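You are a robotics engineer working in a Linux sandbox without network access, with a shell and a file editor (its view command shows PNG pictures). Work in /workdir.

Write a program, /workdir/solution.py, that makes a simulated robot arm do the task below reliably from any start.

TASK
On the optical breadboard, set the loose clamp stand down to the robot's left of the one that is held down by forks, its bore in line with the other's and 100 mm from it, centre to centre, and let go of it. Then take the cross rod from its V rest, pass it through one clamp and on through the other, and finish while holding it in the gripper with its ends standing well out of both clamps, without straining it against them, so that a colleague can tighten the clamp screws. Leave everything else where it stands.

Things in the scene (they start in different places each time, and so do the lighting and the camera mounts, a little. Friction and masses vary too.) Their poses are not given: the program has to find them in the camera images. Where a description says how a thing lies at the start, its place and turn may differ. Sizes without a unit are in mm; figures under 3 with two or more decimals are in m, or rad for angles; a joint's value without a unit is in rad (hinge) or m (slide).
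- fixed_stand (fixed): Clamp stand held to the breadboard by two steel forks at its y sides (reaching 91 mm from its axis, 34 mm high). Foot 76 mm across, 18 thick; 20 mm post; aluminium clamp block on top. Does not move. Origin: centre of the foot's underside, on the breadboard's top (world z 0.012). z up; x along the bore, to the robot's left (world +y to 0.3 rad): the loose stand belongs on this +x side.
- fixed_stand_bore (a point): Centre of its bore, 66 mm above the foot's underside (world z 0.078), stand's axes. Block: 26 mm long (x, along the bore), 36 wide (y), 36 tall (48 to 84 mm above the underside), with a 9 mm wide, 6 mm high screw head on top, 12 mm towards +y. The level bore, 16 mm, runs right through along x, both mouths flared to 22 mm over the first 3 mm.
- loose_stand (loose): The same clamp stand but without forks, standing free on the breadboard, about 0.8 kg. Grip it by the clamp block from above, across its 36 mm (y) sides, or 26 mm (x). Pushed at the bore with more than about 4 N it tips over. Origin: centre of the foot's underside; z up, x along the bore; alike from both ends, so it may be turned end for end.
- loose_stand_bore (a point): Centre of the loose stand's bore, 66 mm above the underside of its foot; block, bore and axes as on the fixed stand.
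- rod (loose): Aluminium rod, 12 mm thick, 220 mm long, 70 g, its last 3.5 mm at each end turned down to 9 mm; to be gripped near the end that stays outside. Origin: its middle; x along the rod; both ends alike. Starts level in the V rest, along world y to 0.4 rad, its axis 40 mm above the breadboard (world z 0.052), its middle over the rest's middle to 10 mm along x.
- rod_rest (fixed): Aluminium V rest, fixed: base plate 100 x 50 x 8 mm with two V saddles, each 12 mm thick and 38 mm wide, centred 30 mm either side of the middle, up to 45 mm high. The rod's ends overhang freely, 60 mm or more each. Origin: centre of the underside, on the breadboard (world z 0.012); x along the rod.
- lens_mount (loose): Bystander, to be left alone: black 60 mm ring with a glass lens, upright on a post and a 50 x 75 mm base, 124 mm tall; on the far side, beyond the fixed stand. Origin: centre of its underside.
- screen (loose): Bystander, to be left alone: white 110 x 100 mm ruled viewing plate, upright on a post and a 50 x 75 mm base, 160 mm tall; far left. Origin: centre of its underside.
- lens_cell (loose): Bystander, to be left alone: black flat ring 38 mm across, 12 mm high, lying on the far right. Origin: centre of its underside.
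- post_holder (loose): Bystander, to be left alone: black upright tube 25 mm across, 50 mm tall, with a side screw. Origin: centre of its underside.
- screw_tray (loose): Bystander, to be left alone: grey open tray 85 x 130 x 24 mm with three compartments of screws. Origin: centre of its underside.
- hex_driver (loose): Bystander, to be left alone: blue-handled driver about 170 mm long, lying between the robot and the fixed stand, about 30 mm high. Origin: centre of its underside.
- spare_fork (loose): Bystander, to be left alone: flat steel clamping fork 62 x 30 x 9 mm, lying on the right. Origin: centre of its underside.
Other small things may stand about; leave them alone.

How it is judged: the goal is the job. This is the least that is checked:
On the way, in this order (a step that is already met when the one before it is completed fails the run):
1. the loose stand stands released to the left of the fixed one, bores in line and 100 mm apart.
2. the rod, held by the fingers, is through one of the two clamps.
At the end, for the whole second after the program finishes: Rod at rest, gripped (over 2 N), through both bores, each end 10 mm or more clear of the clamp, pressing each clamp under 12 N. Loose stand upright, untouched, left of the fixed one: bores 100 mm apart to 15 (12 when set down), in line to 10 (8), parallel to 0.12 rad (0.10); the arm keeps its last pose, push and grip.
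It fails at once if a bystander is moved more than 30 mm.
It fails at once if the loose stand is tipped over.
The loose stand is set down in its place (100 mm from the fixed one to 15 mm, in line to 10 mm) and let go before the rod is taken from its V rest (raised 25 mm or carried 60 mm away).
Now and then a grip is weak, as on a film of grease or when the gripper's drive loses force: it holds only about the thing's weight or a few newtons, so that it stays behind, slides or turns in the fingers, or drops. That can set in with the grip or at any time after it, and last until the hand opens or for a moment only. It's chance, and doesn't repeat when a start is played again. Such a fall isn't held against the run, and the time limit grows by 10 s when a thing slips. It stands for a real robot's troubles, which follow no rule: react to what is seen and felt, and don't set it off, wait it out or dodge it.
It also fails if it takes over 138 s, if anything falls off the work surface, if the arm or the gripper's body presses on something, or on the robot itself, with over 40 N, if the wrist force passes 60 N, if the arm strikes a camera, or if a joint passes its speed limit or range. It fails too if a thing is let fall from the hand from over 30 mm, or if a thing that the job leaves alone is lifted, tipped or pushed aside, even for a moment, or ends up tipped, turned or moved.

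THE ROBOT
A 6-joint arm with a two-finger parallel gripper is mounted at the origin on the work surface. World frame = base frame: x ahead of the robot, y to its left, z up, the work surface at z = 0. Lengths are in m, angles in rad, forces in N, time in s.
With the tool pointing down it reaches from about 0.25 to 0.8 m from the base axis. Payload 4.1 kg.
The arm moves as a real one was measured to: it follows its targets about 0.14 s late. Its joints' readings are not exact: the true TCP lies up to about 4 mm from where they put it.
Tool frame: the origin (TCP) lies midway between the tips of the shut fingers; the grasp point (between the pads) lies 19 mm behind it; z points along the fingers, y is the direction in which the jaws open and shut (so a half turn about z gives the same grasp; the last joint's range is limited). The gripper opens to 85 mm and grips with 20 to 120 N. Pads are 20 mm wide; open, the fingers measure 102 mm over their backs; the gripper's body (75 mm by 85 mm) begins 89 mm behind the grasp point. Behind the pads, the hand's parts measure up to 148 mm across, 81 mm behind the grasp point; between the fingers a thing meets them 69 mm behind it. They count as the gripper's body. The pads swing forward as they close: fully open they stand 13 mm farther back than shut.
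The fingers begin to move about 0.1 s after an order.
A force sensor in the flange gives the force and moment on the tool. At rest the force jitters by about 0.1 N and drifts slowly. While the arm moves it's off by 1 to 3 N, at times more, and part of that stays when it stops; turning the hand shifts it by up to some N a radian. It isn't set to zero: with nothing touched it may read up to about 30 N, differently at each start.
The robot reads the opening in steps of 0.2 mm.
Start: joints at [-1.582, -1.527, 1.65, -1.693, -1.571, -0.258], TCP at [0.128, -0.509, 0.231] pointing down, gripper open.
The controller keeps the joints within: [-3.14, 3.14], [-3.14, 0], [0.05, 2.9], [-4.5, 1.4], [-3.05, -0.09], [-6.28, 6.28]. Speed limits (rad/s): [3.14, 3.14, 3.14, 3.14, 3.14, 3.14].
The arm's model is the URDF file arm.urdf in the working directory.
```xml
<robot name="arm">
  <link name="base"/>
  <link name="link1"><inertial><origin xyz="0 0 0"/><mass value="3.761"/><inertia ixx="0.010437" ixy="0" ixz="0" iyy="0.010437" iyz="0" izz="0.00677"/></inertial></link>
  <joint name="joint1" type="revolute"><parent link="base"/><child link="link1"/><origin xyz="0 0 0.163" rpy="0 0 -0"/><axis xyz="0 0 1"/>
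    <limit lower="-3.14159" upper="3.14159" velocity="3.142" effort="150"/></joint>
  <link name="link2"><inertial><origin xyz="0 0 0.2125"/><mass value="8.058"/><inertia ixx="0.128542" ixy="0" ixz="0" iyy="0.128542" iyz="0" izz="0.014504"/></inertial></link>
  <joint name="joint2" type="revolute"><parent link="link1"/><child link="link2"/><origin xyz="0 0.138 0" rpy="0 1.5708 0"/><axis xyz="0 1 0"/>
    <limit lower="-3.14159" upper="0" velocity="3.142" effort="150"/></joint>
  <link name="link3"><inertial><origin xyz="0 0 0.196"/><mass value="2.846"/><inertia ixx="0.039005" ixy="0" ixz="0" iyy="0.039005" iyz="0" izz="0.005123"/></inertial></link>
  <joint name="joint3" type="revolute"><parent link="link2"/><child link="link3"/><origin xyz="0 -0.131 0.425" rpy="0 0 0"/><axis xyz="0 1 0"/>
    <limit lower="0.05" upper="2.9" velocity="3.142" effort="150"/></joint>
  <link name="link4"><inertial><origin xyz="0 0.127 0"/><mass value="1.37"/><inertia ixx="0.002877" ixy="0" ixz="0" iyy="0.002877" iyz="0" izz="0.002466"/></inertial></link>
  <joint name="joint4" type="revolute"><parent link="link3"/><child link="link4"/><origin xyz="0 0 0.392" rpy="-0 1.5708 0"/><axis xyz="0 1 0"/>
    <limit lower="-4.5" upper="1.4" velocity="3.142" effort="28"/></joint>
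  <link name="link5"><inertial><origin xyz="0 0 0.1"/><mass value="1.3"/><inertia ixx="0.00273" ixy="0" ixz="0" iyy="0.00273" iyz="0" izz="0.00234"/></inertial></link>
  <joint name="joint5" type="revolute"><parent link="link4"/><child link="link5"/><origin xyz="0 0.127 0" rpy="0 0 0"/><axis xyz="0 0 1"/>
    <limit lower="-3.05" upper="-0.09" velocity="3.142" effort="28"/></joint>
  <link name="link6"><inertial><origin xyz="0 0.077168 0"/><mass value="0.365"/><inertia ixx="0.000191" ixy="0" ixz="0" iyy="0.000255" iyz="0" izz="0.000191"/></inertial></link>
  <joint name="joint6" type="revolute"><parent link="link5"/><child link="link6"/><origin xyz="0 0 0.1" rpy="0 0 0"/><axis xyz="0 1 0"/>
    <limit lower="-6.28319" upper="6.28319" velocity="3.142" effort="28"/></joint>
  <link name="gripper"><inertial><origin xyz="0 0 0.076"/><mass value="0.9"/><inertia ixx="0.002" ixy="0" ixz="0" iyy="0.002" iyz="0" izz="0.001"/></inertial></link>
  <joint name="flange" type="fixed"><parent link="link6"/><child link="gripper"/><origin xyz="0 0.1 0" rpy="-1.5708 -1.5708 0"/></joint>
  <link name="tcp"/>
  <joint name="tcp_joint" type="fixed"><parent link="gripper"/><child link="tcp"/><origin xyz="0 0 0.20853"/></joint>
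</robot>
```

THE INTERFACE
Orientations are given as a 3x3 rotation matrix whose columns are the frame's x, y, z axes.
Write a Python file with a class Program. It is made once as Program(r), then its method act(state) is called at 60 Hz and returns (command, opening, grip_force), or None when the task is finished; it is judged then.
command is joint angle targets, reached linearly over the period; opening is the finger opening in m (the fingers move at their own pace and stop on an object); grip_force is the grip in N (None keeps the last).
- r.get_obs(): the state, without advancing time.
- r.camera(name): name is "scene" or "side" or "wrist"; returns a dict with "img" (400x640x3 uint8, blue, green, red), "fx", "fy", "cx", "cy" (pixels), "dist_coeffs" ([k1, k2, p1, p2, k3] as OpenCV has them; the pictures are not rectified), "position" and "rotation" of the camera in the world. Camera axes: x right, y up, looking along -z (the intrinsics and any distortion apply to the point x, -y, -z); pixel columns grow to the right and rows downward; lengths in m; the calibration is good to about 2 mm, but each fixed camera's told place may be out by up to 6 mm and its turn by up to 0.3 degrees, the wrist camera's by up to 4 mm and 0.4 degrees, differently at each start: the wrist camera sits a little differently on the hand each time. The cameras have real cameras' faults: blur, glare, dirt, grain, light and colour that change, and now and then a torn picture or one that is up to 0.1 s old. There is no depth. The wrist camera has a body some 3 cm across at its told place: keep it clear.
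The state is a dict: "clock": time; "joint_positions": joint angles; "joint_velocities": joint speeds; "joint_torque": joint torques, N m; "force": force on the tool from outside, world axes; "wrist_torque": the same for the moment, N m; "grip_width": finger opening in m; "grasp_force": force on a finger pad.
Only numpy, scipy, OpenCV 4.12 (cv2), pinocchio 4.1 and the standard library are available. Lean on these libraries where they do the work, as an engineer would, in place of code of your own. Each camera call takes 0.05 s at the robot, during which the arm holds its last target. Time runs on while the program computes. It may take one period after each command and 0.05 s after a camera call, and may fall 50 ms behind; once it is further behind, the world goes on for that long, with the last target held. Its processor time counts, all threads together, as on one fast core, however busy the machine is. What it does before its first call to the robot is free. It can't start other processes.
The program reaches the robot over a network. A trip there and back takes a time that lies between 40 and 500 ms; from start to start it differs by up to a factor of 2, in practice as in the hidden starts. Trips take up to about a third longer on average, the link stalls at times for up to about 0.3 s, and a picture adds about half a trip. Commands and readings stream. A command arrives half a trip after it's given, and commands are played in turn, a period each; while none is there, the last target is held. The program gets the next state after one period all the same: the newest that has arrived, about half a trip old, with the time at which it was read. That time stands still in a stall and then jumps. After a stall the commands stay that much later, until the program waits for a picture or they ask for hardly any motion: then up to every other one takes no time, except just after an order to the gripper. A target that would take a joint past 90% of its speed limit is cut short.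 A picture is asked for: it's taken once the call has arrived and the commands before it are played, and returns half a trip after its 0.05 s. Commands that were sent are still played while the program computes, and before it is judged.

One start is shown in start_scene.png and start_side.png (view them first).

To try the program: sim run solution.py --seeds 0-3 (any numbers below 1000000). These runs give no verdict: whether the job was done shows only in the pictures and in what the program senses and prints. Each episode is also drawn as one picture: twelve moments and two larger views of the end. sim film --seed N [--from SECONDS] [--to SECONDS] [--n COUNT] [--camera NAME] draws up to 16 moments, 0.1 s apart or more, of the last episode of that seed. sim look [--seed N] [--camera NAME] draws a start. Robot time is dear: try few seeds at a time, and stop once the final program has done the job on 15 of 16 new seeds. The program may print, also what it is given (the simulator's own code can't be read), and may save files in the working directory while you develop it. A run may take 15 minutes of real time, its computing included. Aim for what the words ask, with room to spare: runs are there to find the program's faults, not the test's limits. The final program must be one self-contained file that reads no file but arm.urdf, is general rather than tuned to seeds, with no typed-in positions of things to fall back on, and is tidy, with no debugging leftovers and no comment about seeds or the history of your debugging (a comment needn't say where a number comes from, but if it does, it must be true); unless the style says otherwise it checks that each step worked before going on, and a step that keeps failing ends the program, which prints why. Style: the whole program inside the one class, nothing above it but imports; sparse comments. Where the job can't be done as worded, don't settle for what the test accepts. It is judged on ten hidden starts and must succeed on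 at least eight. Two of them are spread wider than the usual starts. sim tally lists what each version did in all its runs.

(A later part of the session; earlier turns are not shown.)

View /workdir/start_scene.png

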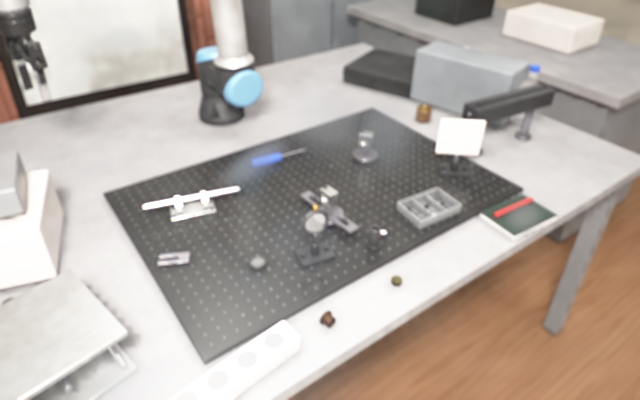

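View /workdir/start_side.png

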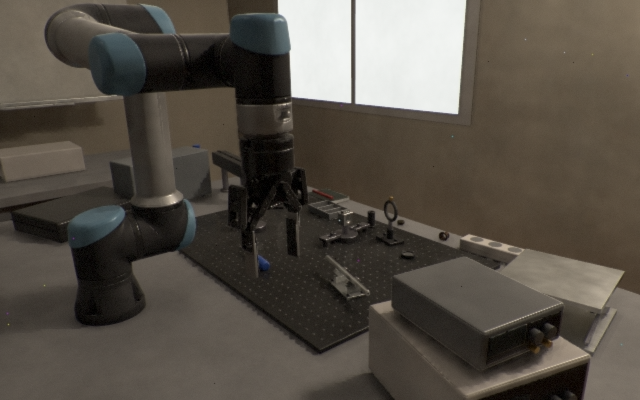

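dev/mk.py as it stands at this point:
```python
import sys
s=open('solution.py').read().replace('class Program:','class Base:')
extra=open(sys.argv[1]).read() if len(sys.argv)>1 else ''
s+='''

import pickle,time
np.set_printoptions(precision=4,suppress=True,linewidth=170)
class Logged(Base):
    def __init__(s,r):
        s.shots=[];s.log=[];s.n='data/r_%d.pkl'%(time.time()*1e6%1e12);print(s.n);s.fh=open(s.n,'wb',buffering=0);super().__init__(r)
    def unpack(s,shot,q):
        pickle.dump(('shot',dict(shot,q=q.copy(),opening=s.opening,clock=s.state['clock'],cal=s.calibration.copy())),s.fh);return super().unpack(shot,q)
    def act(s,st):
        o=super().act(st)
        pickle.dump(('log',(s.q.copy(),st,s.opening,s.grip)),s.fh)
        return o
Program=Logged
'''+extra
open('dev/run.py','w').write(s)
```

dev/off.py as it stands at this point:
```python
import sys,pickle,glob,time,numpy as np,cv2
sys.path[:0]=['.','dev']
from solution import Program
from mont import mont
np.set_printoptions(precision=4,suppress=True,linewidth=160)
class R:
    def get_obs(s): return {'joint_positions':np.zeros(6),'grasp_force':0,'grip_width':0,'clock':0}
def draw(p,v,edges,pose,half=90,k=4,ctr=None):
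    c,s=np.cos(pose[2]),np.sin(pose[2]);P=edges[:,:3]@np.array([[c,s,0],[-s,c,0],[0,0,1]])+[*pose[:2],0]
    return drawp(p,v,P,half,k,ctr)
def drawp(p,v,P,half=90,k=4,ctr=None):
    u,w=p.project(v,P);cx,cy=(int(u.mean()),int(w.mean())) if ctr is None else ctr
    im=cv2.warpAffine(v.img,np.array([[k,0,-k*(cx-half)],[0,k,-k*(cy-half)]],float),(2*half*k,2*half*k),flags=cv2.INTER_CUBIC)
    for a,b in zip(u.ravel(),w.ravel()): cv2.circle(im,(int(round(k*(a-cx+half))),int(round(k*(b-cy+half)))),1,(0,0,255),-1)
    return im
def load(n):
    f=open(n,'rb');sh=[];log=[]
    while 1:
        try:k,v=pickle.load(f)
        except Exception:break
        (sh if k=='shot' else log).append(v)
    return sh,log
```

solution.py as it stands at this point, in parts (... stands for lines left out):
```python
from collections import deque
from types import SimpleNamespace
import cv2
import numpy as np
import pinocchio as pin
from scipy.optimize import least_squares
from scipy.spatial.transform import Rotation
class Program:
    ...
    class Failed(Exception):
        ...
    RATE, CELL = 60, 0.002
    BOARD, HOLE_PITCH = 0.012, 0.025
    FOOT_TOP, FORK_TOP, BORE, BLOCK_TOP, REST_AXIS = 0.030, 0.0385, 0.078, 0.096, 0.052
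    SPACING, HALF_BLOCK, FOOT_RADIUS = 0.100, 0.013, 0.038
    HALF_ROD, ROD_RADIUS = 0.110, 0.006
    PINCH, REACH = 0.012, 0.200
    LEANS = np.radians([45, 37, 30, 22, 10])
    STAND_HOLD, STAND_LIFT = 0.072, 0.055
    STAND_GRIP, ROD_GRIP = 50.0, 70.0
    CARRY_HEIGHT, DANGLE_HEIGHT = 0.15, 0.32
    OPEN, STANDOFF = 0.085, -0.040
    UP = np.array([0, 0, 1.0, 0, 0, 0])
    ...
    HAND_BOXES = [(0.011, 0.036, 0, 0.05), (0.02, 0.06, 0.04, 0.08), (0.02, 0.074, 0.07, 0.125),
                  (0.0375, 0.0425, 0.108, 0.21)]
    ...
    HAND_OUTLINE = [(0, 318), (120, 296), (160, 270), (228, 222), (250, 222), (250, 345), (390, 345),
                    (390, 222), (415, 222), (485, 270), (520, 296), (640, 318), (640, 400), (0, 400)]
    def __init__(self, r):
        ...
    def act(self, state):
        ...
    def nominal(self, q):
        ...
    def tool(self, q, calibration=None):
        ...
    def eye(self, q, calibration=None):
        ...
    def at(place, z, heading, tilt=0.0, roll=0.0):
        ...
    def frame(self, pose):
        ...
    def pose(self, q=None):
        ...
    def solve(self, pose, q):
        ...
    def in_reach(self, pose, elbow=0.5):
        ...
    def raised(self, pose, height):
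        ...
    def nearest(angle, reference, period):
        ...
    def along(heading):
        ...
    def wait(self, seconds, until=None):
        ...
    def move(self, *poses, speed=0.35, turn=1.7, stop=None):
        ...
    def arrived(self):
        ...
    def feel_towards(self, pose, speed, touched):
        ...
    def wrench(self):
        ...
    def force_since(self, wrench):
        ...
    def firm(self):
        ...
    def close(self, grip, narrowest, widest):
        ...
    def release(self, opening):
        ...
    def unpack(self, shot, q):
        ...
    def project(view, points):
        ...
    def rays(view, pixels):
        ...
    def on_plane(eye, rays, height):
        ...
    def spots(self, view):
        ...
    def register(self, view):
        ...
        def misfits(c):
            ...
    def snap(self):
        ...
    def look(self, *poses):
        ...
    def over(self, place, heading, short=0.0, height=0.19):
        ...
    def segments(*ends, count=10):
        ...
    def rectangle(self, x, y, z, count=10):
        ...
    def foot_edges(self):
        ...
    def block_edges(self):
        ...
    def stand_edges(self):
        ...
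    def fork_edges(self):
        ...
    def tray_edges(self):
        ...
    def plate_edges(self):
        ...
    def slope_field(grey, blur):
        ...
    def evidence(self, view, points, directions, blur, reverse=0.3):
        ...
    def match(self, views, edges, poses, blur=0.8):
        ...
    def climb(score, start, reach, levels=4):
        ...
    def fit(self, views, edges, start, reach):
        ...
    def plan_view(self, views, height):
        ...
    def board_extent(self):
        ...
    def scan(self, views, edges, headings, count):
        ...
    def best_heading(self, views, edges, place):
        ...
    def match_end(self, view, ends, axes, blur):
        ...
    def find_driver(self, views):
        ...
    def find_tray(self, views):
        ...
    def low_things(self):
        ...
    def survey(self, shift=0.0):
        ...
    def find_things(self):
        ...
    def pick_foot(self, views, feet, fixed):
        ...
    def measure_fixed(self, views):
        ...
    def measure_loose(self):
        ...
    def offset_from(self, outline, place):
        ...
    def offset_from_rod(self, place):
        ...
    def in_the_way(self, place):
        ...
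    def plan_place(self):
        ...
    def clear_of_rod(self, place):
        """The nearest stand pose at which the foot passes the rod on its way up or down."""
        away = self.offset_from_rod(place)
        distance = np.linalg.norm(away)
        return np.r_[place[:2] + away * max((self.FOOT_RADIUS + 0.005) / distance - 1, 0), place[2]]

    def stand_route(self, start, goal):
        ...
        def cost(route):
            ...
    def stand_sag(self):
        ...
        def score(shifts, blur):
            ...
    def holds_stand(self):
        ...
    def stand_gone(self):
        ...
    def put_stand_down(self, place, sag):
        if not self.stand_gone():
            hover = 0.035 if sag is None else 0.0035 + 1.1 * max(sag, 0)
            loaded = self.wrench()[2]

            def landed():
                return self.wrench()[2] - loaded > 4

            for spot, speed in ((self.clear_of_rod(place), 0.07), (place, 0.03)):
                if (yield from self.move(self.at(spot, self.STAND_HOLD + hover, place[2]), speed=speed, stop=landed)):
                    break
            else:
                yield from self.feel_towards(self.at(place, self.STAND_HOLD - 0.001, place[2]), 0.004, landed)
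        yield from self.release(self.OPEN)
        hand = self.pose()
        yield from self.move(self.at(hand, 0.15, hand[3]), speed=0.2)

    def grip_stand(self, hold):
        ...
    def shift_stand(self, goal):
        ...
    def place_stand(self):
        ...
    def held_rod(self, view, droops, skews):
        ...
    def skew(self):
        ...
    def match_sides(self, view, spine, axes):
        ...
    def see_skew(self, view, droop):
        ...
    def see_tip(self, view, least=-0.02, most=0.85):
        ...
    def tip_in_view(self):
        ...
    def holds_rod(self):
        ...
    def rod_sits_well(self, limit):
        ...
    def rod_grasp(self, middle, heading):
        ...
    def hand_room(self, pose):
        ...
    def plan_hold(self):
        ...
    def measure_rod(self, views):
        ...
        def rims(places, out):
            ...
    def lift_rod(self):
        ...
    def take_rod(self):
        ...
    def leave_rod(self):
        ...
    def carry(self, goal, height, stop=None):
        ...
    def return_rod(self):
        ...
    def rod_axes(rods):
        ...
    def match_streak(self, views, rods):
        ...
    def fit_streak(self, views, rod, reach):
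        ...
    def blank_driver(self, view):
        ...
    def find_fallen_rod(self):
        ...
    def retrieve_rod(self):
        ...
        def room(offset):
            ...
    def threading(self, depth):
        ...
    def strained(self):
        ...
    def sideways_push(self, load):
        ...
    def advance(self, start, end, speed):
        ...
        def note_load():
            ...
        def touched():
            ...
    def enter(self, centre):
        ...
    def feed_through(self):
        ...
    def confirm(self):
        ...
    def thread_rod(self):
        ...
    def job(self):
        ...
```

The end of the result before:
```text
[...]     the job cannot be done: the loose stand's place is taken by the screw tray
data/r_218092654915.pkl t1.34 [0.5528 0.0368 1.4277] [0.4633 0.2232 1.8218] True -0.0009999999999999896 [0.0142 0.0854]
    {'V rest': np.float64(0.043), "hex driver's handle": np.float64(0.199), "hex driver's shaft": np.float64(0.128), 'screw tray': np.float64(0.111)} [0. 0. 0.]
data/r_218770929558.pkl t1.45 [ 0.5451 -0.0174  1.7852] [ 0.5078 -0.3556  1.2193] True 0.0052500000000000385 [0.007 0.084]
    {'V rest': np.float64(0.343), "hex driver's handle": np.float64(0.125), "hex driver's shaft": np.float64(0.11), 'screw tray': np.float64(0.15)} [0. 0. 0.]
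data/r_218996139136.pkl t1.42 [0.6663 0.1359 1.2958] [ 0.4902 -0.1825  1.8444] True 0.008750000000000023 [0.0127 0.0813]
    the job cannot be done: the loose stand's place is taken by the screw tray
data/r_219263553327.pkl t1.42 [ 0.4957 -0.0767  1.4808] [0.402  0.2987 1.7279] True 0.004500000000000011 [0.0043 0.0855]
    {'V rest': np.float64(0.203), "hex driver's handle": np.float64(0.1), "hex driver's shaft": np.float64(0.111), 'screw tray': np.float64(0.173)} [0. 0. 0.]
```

```bash
cd /workdir && python3 - <<'EOF'
s=open('solution.py').read()
a='''        distance = np.linalg.norm(away)
        return np.r_[place[:2] + away * max((self.FOOT_RADIUS + 0.005) / distance - 1, 0), place[2]]
'''
b='''        push = max(self.FOOT_RADIUS + 0.005 - np.linalg.norm(away), 0)
        return np.r_[place[:2] + push * self.along(np.arctan2(away[1], away[0])), place[2]]
'''
assert a in s
open('solution.py','w').write(s.replace(a,b))
EOF
cat > /tmp/extra.txt <<'EOF'

class L2(Logged):
    def plan_place(s):
        e=s.fixed[:2]+0.1*s.along(s.fixed[2])
        print('fixed',s.fixed,'rest',s.rest,'loose',s.loose,{k:round(float(np.linalg.norm(s.offset_from(o,e))-.038),3) for k,o in s.outlines.items()},'rod',np.linalg.norm(s.offset_from_rod(e)))
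        return super().plan_place()
    def plan_hold(s):
        h=super().plan_hold();print('hold',h,np.degrees(s.lean),s.roll,'loose err',s.loose-s.goal);return h
    def confirm(s):
        o=yield from super().confirm();print('confirm',o,s.wrench()-s.unloaded,s.nudge,s.droop);return o
Program=L2
EOF
python3 dev/mk.py /tmp/extra.txt; sim run dev/run.py --seeds 207,246,239,102
```

```text
seed 207: ran (65.71 s, 1.29 s of it while the program computed)
  peaks (forces smoothed over 0.04 s; joint_speed as a share of its limit): {'wrist_N': 22.59, 'joint_speed': 0.53}
  printed:
    data/r_220122624840.pkl
    fixed [0.4861 0.087  1.615 ] rest [0.5776 0.2238 1.6413] loose [ 0.4006 -0.2281  1.625 ] {'V rest': 0.035, "hex driver's handle": 0.186, "hex driver's shaft": 0.113, 'screw tray': 0.219} rod 0.09222084533497842
    hold 1.6413448982234684 45.0 -0.35 loose err [-0.0004  0.0001 -0.0034]
    hold 1.6374448982234684 45.0 -0.35 loose err [-0.0004  0.0001 -0.0034]
    confirm True [-0.203   0.9743  0.5786  0.0271  0.0057  0.0009] [0. 0. 0.] 0.003999999999999979
    Done: the rod is held through both clamps.
seed 246: ran (68.06 s, 1.45 s of it while the program computed)
  peaks (forces smoothed over 0.04 s; joint_speed as a share of its limit): {'wrist_N': 32.34, 'joint_speed': 0.63}
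  printed:
    data/r_220122623057.pkl
    fixed [ 0.4896 -0.0579  1.7034] rest [0.3979 0.1655 1.3616] loose [ 0.4748 -0.2406  1.7   ] {'V rest': 0.057, "hex driver's handle": 0.105, "hex driver's shaft": 0.081, 'screw tray': 0.228} rod 0.09656692865321785
    hold 1.361582041080611 45.0 -0.35 loose err [-0.0007 -0.0002  0.0096]
    hold 1.3614448982234681 45.0 -0.35 loose err [-0.0007 -0.0002  0.0096]
    confirm True [-0.2301 -0.4656  0.4455  0.0117 -0.0102 -0.0068] [0. 0. 0.] -1.734723475976807e-17
    Done: the rod is held through both clamps.
seed 239: ran (66.15 s, 1.64 s of it while the program computed)
  peaks (forces smoothed over 0.04 s; joint_speed as a share of its limit): {'wrist_N': 18.93, 'joint_speed': 0.62}
  printed:
    data/r_220122621761.pkl
    fixed [ 0.5741 -0.1314  1.5197] rest [ 0.4539 -0.2648  1.2249] loose [0.4727 0.2555 1.525 ] {'V rest': 0.174, "hex driver's handle": 0.152, "hex driver's shaft": 0.159} rod 0.15609851304744232
    hold 1.2249106125091824 37.0 -0.35 loose err [-0.0009  0.0003 -0.0056]
    hold 1.2159706125091823 37.0 -0.35 loose err [-0.0009  0.0003 -0.0056]
    confirm True [-0.5007 -0.1989  1.0424 -0.0162 -0.0018 -0.0035] [0. 0. 0.] 0.003
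    Done: the rod is held through both clamps.
seed 102: ran (12.87 s, 1.27 s of it while the program computed)
  peaks (forces smoothed over 0.04 s; joint_speed as a share of its limit): {'wrist_N': 1.43, 'joint_speed': 0.56}
  printed:
    data/r_220122804432.pkl
    fixed [0.5036 0.0809 1.4477] rest [0.4842 0.2156 1.4447] loose [ 0.591  -0.3278  1.45  ] {'V rest': -0.027, "hex driver's handle": 0.21, "hex driver's shaft": 0.17, 'screw tray': 0.157} rod 0.029880094643323196
    Stopped: the job cannot be done: the loose stand's place is taken by the V rest
seed 102 drawn, picture: /workdir/pics/film_34_102.png
seed 207 drawn, picture: /workdir/pics/film_34_207.png
seed 239 drawn, picture: /workdir/pics/film_34_239.png
seed 246 drawn, picture: /workdir/pics/film_34_246.png
4 run
```

```bash
cd /workdir && cat > dev/pk.py <<'EOF'
from off import *
sh,log=load(sys.argv[1]);p=Program(R());p.calibration=sh[-1]['cal']
F=np.array([l[1]['force'] for l in log]);F-=F[:10].mean(0);n=np.linalg.norm(F,axis=1)
i=np.argmax(n)
for j in range(i-60,i+60,5):
    q,st,o,g=log[j];print('%.2f'%st['clock'],p.pose(q)[:3],p.pose(st['joint_positions'])[:3],F[j],o,'%.4f %.1f'%(st['grip_width'],st['grasp_force']))
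EOF
python3 dev/pk.py data/r_220122623057.pkl
```

View /workdir/pics/film_34_239.png

```text
28.57 [0.4761 0.0413 0.0755] [0.4756 0.0414 0.0775] [ 1.3988 -5.0496 -6.8117] 0.0 0.0333 59.4
28.65 [0.4761 0.0413 0.0752] [0.4756 0.0414 0.0772] [ 1.4429 -5.0008 -6.6377] 0.0 0.0333 59.4
28.73 [0.4761 0.0413 0.0749] [0.4756 0.0414 0.0769] [ 1.5281 -4.9625 -6.7371] 0.0 0.0333 59.4
28.81 [0.4761 0.0413 0.0745] [0.4756 0.0414 0.0765] [ 1.4546 -5.7005 -6.9148] 0.0 0.0333 59.4
28.88 [0.4761 0.0413 0.0742] [0.4756 0.0414 0.0762] [ 1.3196 -5.2684 -6.8806] 0.0 0.0333 59.4
28.96 [0.4761 0.0413 0.0739] [0.4757 0.0414 0.076 ] [ 0.6089 -4.8585 -2.8426] 0.0 0.0333 59.7
29.07 [0.4761 0.0413 0.0738] [0.4759 0.0414 0.0759] [-1.314  -4.6853  3.1426] 0.0 0.0333 60.3
29.16 [0.476  0.0414 0.0745] [0.4761 0.0413 0.0759] [-1.7502 -4.1437  8.5523] 0.0 0.0333 60.8
29.23 [0.4759 0.0414 0.0758] [0.4763 0.0413 0.0758] [-2.3712 -3.9007 12.483 ] 0.0 0.0333 61.2
29.32 [0.4758 0.0414 0.076 ] [0.4765 0.0413 0.0758] [-3.5557 -3.8347 19.0056] 0.0 0.0333 61.8
29.38 [0.4758 0.0414 0.076 ] [0.4766 0.0412 0.0757] [-4.2474 -3.5837 22.4272] 0.0 0.0333 62.1
29.50 [0.4758 0.0414 0.076 ] [0.4769 0.0412 0.0757] [-5.7881 -3.626  29.9416] 0.085 0.0333 62.8
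29.57 [0.4758 0.0414 0.076 ] [0.477  0.0412 0.0756] [-6.0915 -3.3117 33.4038] 0.085 0.0333 63.2
29.60 [0.4758 0.0414 0.076 ] [0.4771 0.0412 0.0756] [-5.9313 -3.3408 32.9336] 0.085 0.0333 63.1
29.74 [0.4758 0.0414 0.076 ] [0.4769 0.0412 0.0758] [ 3.2522 -5.1931 11.7993] 0.085 0.0333 61.2
29.78 [0.4758 0.0414 0.076 ] [0.4768 0.0412 0.0759] [ 4.5387 -4.942   4.9252] 0.085 0.0333 60.5
29.88 [0.4758 0.0414 0.076 ] [0.4762 0.0413 0.0759] [ 3.6458 -4.8918  0.0565] 0.085 0.0333 60.1
29.98 [0.4758 0.0414 0.076 ] [0.476  0.0414 0.0759] [ 3.5929 -4.5263 -1.5046] 0.085 0.0333 59.9
30.07 [0.4758 0.0414 0.076 ] [0.4756 0.0414 0.0757] [ 2.311  -4.1429  0.8217] 0.085 0.0382 0.0
30.15 [0.4758 0.0414 0.076 ] [0.4758 0.0414 0.0759] [ 2.871  -4.5187  0.868 ] 0.085 0.0493 0.0
30.24 [0.4758 0.0414 0.0764] [0.4758 0.0414 0.076 ] [ 2.7883 -4.6218  0.8412] 0.085 0.0631 0.0
30.30 [0.4758 0.0414 0.0799] [0.4758 0.0414 0.076 ] [ 2.6807 -4.4797  0.818 ] 0.085 0.0718 0.0
30.40 [0.4758 0.0414 0.0895] [0.4758 0.0414 0.076 ] [ 2.7658 -4.5278  0.8814] 0.085 0.0847 0.0
30.50 [0.4759 0.0414 0.1043] [0.4758 0.0414 0.076 ] [ 2.6041 -4.6677  0.6896] 0.085 0.0850 0.0
```

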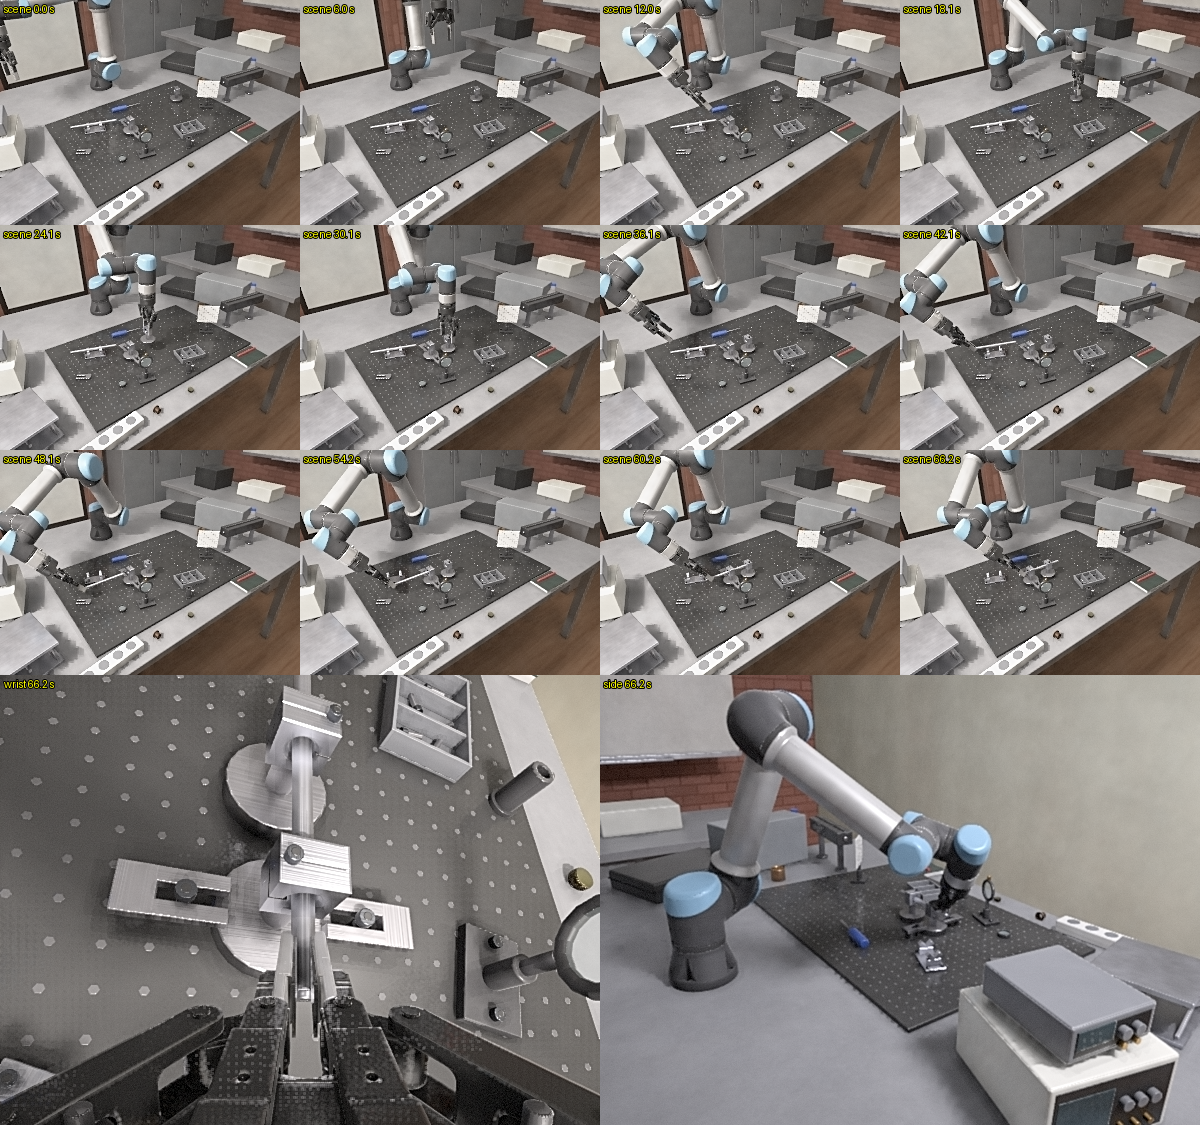

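```bash
cd /workdir && sed -i 's/self.STAND_HOLD - 0.001, place\[2\]), 0.004, landed)/self.STAND_HOLD - 0.001, place[2]), 0.0025, landed)/' solution.py && grep -n "0.0025, landed" solution.py && cat > /tmp/extra.txt <<'EOF'

class L2(Logged):
    def offset_from_rod(s,place):
        e=s.fixed[:2]+0.1*s.along(s.fixed[2])
        return s.offset_from(np.r_[e+0.138*s.along(s.fixed[2]),s.fixed[2],.11,.006],place)
    def take_rod(s):
        print('way in',s.clear_of_rod(s.goal)-s.goal,'loose err',s.loose-s.goal)
        raise s.Failed('end of test')
        yield
Program=L2
EOF
python3 dev/mk.py /tmp/extra.txt; sim run dev/run.py --seeds 237
```

```text
614:                yield from self.feel_towards(self.at(place, self.STAND_HOLD - 0.001, place[2]), 0.0025, landed)
seed 237: ran (33.52 s, 1.41 s of it while the program computed)
  peaks (forces smoothed over 0.04 s; joint_speed as a share of its limit): {'wrist_N': 9.72, 'joint_speed': 0.59}
  printed:
    data/r_220276741171.pkl
    way in [ 0.0026 -0.0147  0.    ] loose err [-0.0011 -0.0002 -0.0116]
    Stopped: end of test
seed 237 drawn, picture: /workdir/pics/film_35_237.png
1 run
```

```bash
cd /workdir && cp solution.py dev/cand2.py && sim run solution.py --seeds 104-107
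```

```text
seed 104: ran (64.44 s, 1.41 s of it while the program computed)
  peaks (forces smoothed over 0.04 s; joint_speed as a share of its limit): {'wrist_N': 8.38, 'joint_speed': 0.6}
  printed:
    Done: the rod is held through both clamps.
seed 105: ran (68.58 s, 1.4 s of it while the program computed)
  peaks (forces smoothed over 0.04 s; joint_speed as a share of its limit): {'wrist_N': 10.89, 'joint_speed': 0.63}
  printed:
    Done: the rod is held through both clamps.
seed 106: ran (64.47 s, 1.48 s of it while the program computed)
  peaks (forces smoothed over 0.04 s; joint_speed as a share of its limit): {'wrist_N': 8.09, 'joint_speed': 0.64}
  printed:
    Done: the rod is held through both clamps.
seed 107: ran (63.41 s, 1.39 s of it while the program computed)
  peaks (forces smoothed over 0.04 s; joint_speed as a share of its limit): {'wrist_N': 8.39, 'joint_speed': 0.63}
  printed:
    Done: the rod is held through both clamps.
seed 104 drawn, picture: /workdir/pics/film_39_104.png
seed 105 drawn, picture: /workdir/pics/film_39_105.png
seed 106 drawn, picture: /workdir/pics/film_39_106.png
seed 107 drawn, picture: /workdir/pics/film_39_107.png
4 run
```

```bash
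cd /workdir && sim run solution.py --seeds 108-111
```

```text
seed 108: ran (65.74 s, 1.5 s of it while the program computed)
  peaks (forces smoothed over 0.04 s; joint_speed as a share of its limit): {'wrist_N': 12.83, 'joint_speed': 0.7}
  printed:
    Done: the rod is held through both clamps.
seed 109: ran (71.13 s, 1.42 s of it while the program computed)
  peaks (forces smoothed over 0.04 s; joint_speed as a share of its limit): {'wrist_N': 14.24, 'joint_speed': 0.7}
  printed:
    Done: the rod is held through both clamps.
seed 110: ran (67.58 s, 1.53 s of it while the program computed)
  peaks (forces smoothed over 0.04 s; joint_speed as a share of its limit): {'wrist_N': 9.76, 'joint_speed': 0.71}
  printed:
    The rod slipped in its rest; taking it again.
    Done: the rod is held through both clamps.
seed 111: ran (67.49 s, 1.34 s of it while the program computed)
  peaks (forces smoothed over 0.04 s; joint_speed as a share of its limit): {'wrist_N': 8.97, 'joint_speed': 0.67}
  printed:
    Done: the rod is held through both clamps.
seed 108 drawn, picture: /workdir/pics/film_43_108.png
seed 109 drawn, picture: /workdir/pics/film_43_109.png
seed 110 drawn, picture: /workdir/pics/film_43_110.png
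seed 111 drawn, picture: /workdir/pics/film_43_111.png
4 run
```

```bash
cd /workdir && sim run solution.py --seeds 112-115
```

```text
seed 112: ran (66.85 s, 1.43 s of it while the program computed)
  peaks (forces smoothed over 0.04 s; joint_speed as a share of its limit): {'wrist_N': 8.17, 'joint_speed': 0.67}
  printed:
    Done: the rod is held through both clamps.
seed 113: ran (70.32 s, 1.37 s of it while the program computed)
  peaks (forces smoothed over 0.04 s; joint_speed as a share of its limit): {'wrist_N': 16.62, 'joint_speed': 0.71}
  printed:
    Done: the rod is held through both clamps.
seed 114: ran (66.13 s, 1.55 s of it while the program computed)
  peaks (forces smoothed over 0.04 s; joint_speed as a share of its limit): {'wrist_N': 8.49, 'joint_speed': 0.66}
  printed:
    Done: the rod is held through both clamps.
seed 115: ran (63.47 s, 1.36 s of it while the program computed)
  peaks (forces smoothed over 0.04 s; joint_speed as a share of its limit): {'wrist_N': 8.53, 'joint_speed': 0.7}
  printed:
    Done: the rod is held through both clamps.
seed 112 drawn, picture: /workdir/pics/film_47_112.png
seed 113 drawn, picture: /workdir/pics/film_47_113.png
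seed 114 drawn, picture: /workdir/pics/film_47_114.png
seed 115 drawn, picture: /workdir/pics/film_47_115.png
4 run
```

```bash
cd /workdir && sim run solution.py --seeds 116-119
```

```text
seed 116: ran (68.43 s, 1.44 s of it while the program computed)
  peaks (forces smoothed over 0.04 s; joint_speed as a share of its limit): {'wrist_N': 10.92, 'joint_speed': 0.65}
  printed:
    Done: the rod is held through both clamps.
seed 117: ran (68.84 s, 1.43 s of it while the program computed)
  peaks (forces smoothed over 0.04 s; joint_speed as a share of its limit): {'wrist_N': 9.21, 'joint_speed': 0.59}
  printed:
    Done: the rod is held through both clamps.
seed 118: ran (12.88 s, 1.17 s of it while the program computed)
  peaks (forces smoothed over 0.04 s; joint_speed as a share of its limit): {'wrist_N': 1.53, 'joint_speed': 0.61}
  printed:
    Stopped: the job cannot be done: the loose stand's place is taken by the rod
seed 119: ran (83.68 s, 1.62 s of it while the program computed)
  peaks (forces smoothed over 0.04 s; joint_speed as a share of its limit): {'wrist_N': 9.99, 'joint_speed': 0.68}
  printed:
    The rod has slipped; it goes back to its rest.
    Done: the rod is held through both clamps.
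seed 116 drawn, picture: /workdir/pics/film_51_116.png
seed 117 drawn, picture: /workdir/pics/film_51_117.png
seed 118 drawn, picture: /workdir/pics/film_51_118.png
seed 119 drawn, picture: /workdir/pics/film_51_119.png
4 run
```

```bash
cd /workdir && python3 - <<'EOF'
import cv2,numpy as np,glob
ims=[]
for s in range(104,120):
    f=glob.glob(f'pics/film_*_{s}.png')[-1];im=cv2.imread(f)[675:1125,100:500].copy()
    cv2.putText(im,str(s),(5,40),0,0.8,(0,255,255),2);ims.append(im[:380])
for k in range(2):
    cv2.imwrite(f'/tmp/e{k}.png',np.vstack([np.hstack(ims[8*k+4*i:8*k+4*i+4]) for i in range(2)]))
EOF
sim tally | tail -8
```

View /tmp/e0.png

View /tmp/e1.png

View /workdir/pics/film_51_118.png

View /workdir/pics/film_51_119.png

```text
version 14, dev/run_14.py: 1 runs, on seeds 14; peak wrist force 22 N, highest fall 0 mm, largest shift of a thing to be left alone 0 mm
version 15, dev/run_15.py: 1 runs, on seeds 15; peak wrist force 2 N, highest fall 0 mm, largest shift of a thing to be left alone 0 mm
version 16, dev/run_11.py: 1 runs, on seeds 11; peak wrist force 23 N, highest fall 0 mm, largest shift of a thing to be left alone 0 mm
version 17, dev/run_16.py: 1 runs, on seeds 16; peak wrist force 21 N, highest fall 0 mm, largest shift of a thing to be left alone 0 mm
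version 18, solution.py: 4 runs, on seeds 100-103; peak wrist force 62 N, highest fall 0 mm, largest shift of a thing to be left alone 0 mm
version 19, dev/run.py: 4 runs, on seeds 102,207,239,246; peak wrist force 32 N, highest fall 0 mm, largest shift of a thing to be left alone 0 mm
version 20, dev/run.py: 1 runs, on seeds 237; peak wrist force 10 N, highest fall 0 mm, largest shift of a thing to be left alone 0 mm
version 21, solution.py as it stands: 16 runs, on seeds 104-119; peak wrist force 17 N, highest fall 0 mm, largest shift of a thing to be left alone 0 mm
```

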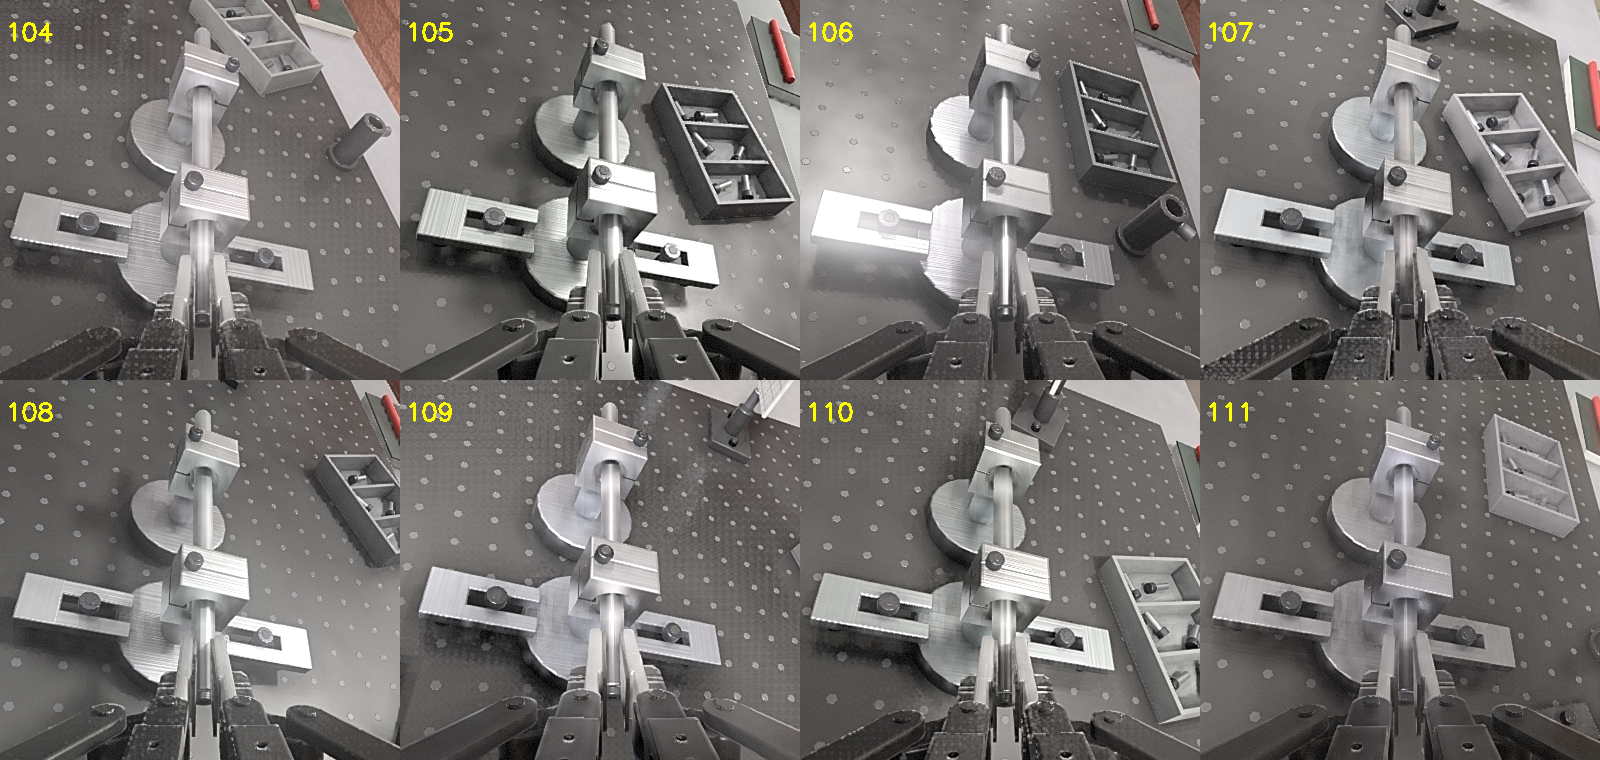

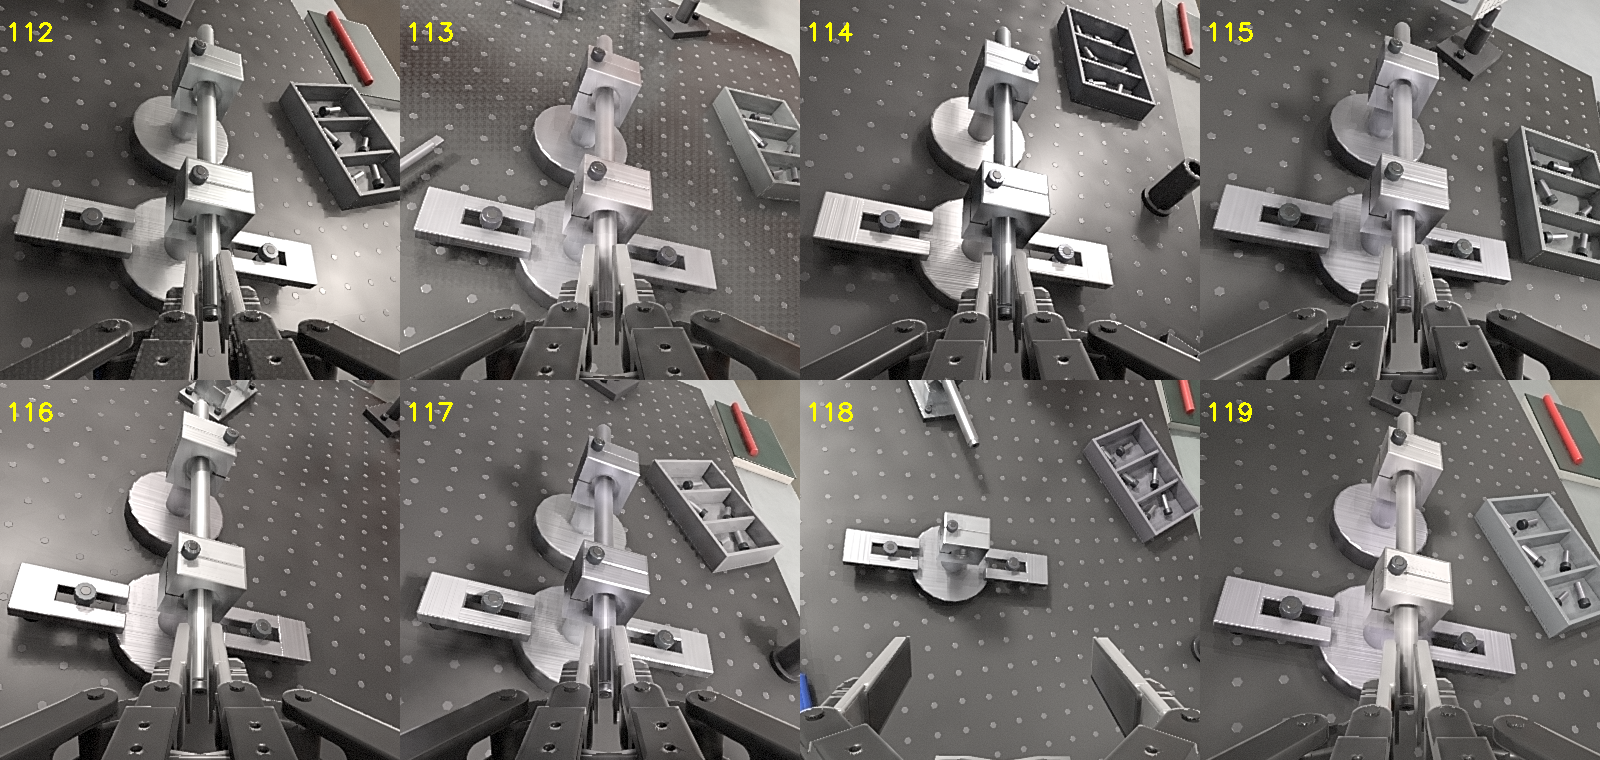

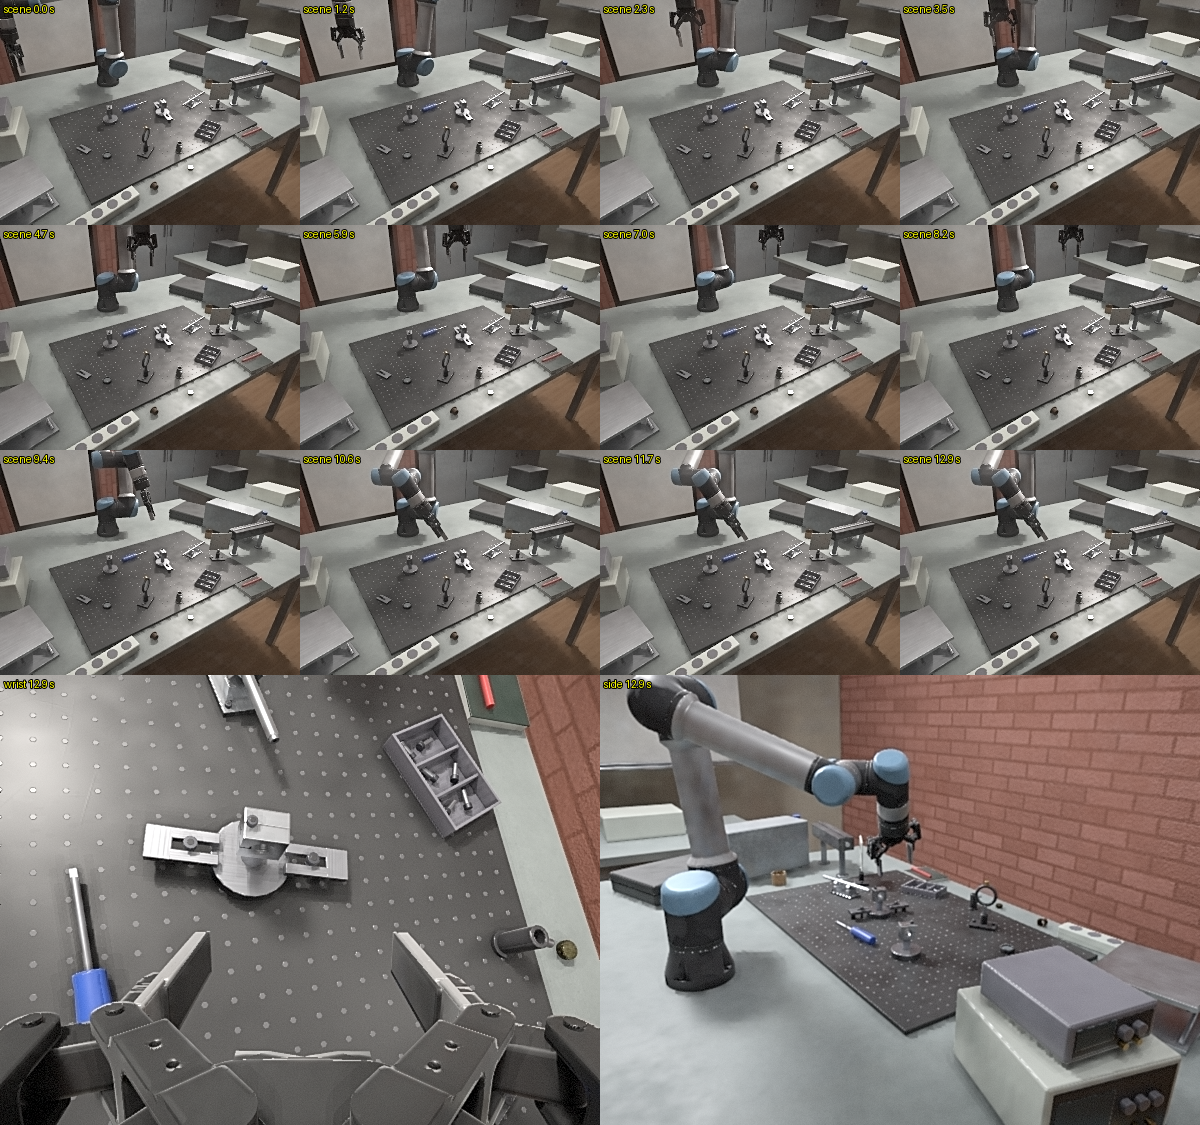

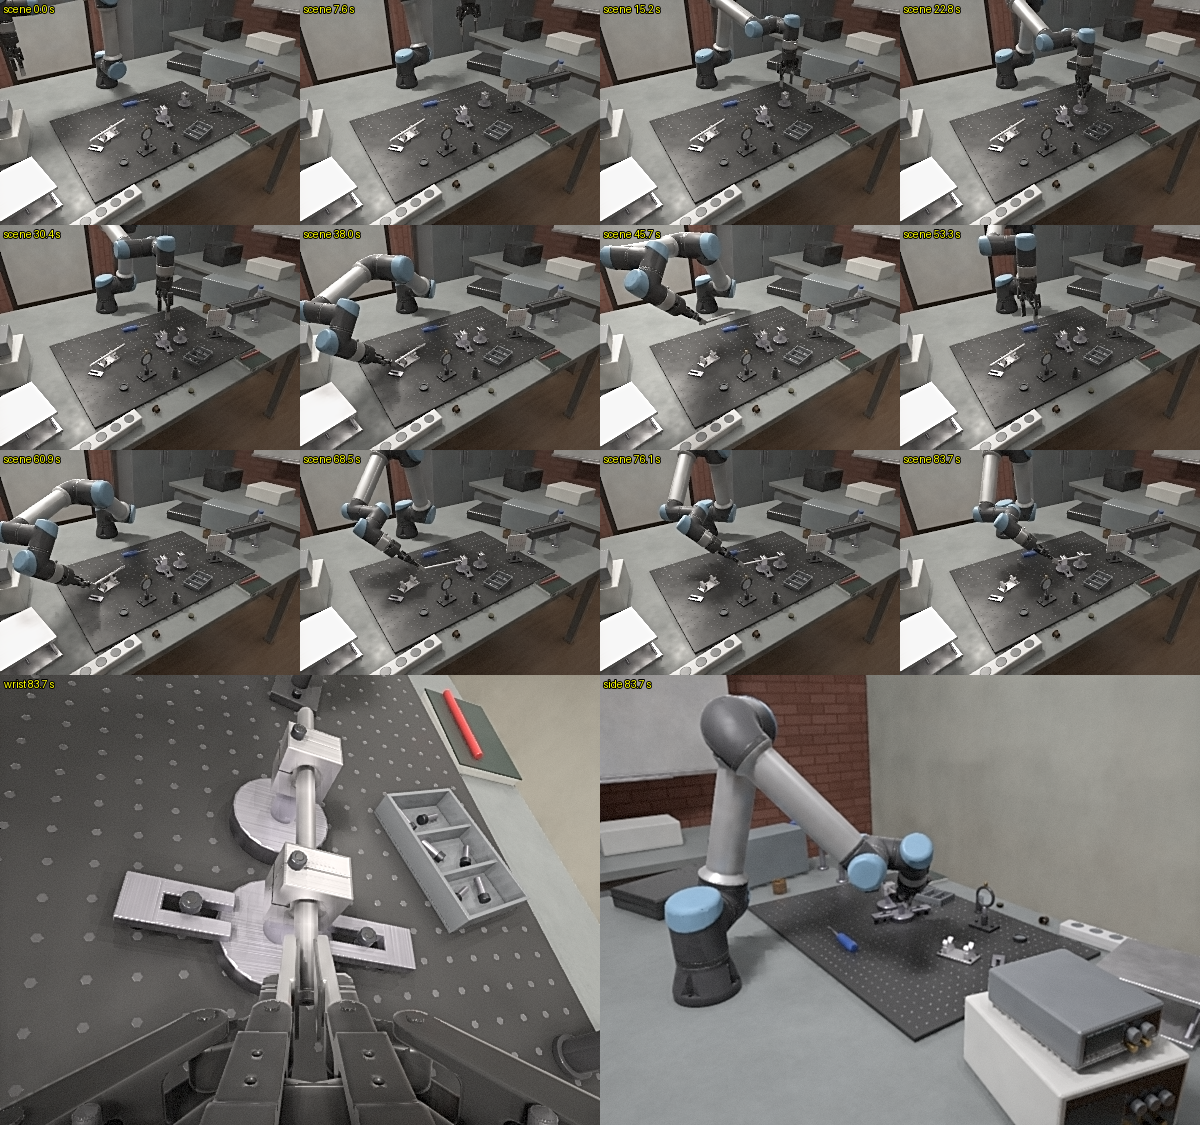

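```bash
cd /workdir && cmp solution.py dev/cand2.py && wc -l solution.py && grep -n "#" solution.py; grep -niE "seed|dbg|debug|open\(" solution.py; python3 - <<'EOF'
import ast,re
s=open('solution.py').read();t=ast.parse(s)
print([type(n).__name__ for n in t.body])
print('unused:',[f.name for f in t.body[-1].body if isinstance(f,ast.FunctionDef) and not re.search(r'self\.'+f.name+r'\b',s)])
EOF
```

```text
1085 solution.py
36:    # Half sizes along tool x and y, and from where to where behind the TCP
39:    # Pixels of the wrist picture that the open hand covers
76:    # Kinematics
139:    # Motion and touch
202:    # Pictures and calibration
309:    # Finding things by their edges
340:        # The compartments are darker than their walls, so their edges run the other way
528:    # The loose stand
673:    # The rod in the hand
728:    # The rod in its rest
789:        # Where the tip is out of sight, a drooping rod is felt against the far saddle
916:        # The streak is a highlight above the axis; a rod with an end near the board rests on it
952:    # Threading
['ImportFrom', 'ImportFrom', 'Import', 'Import', 'Import', 'ImportFrom', 'ImportFrom', 'ClassDef']
unused: ['__init__', 'act']
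```

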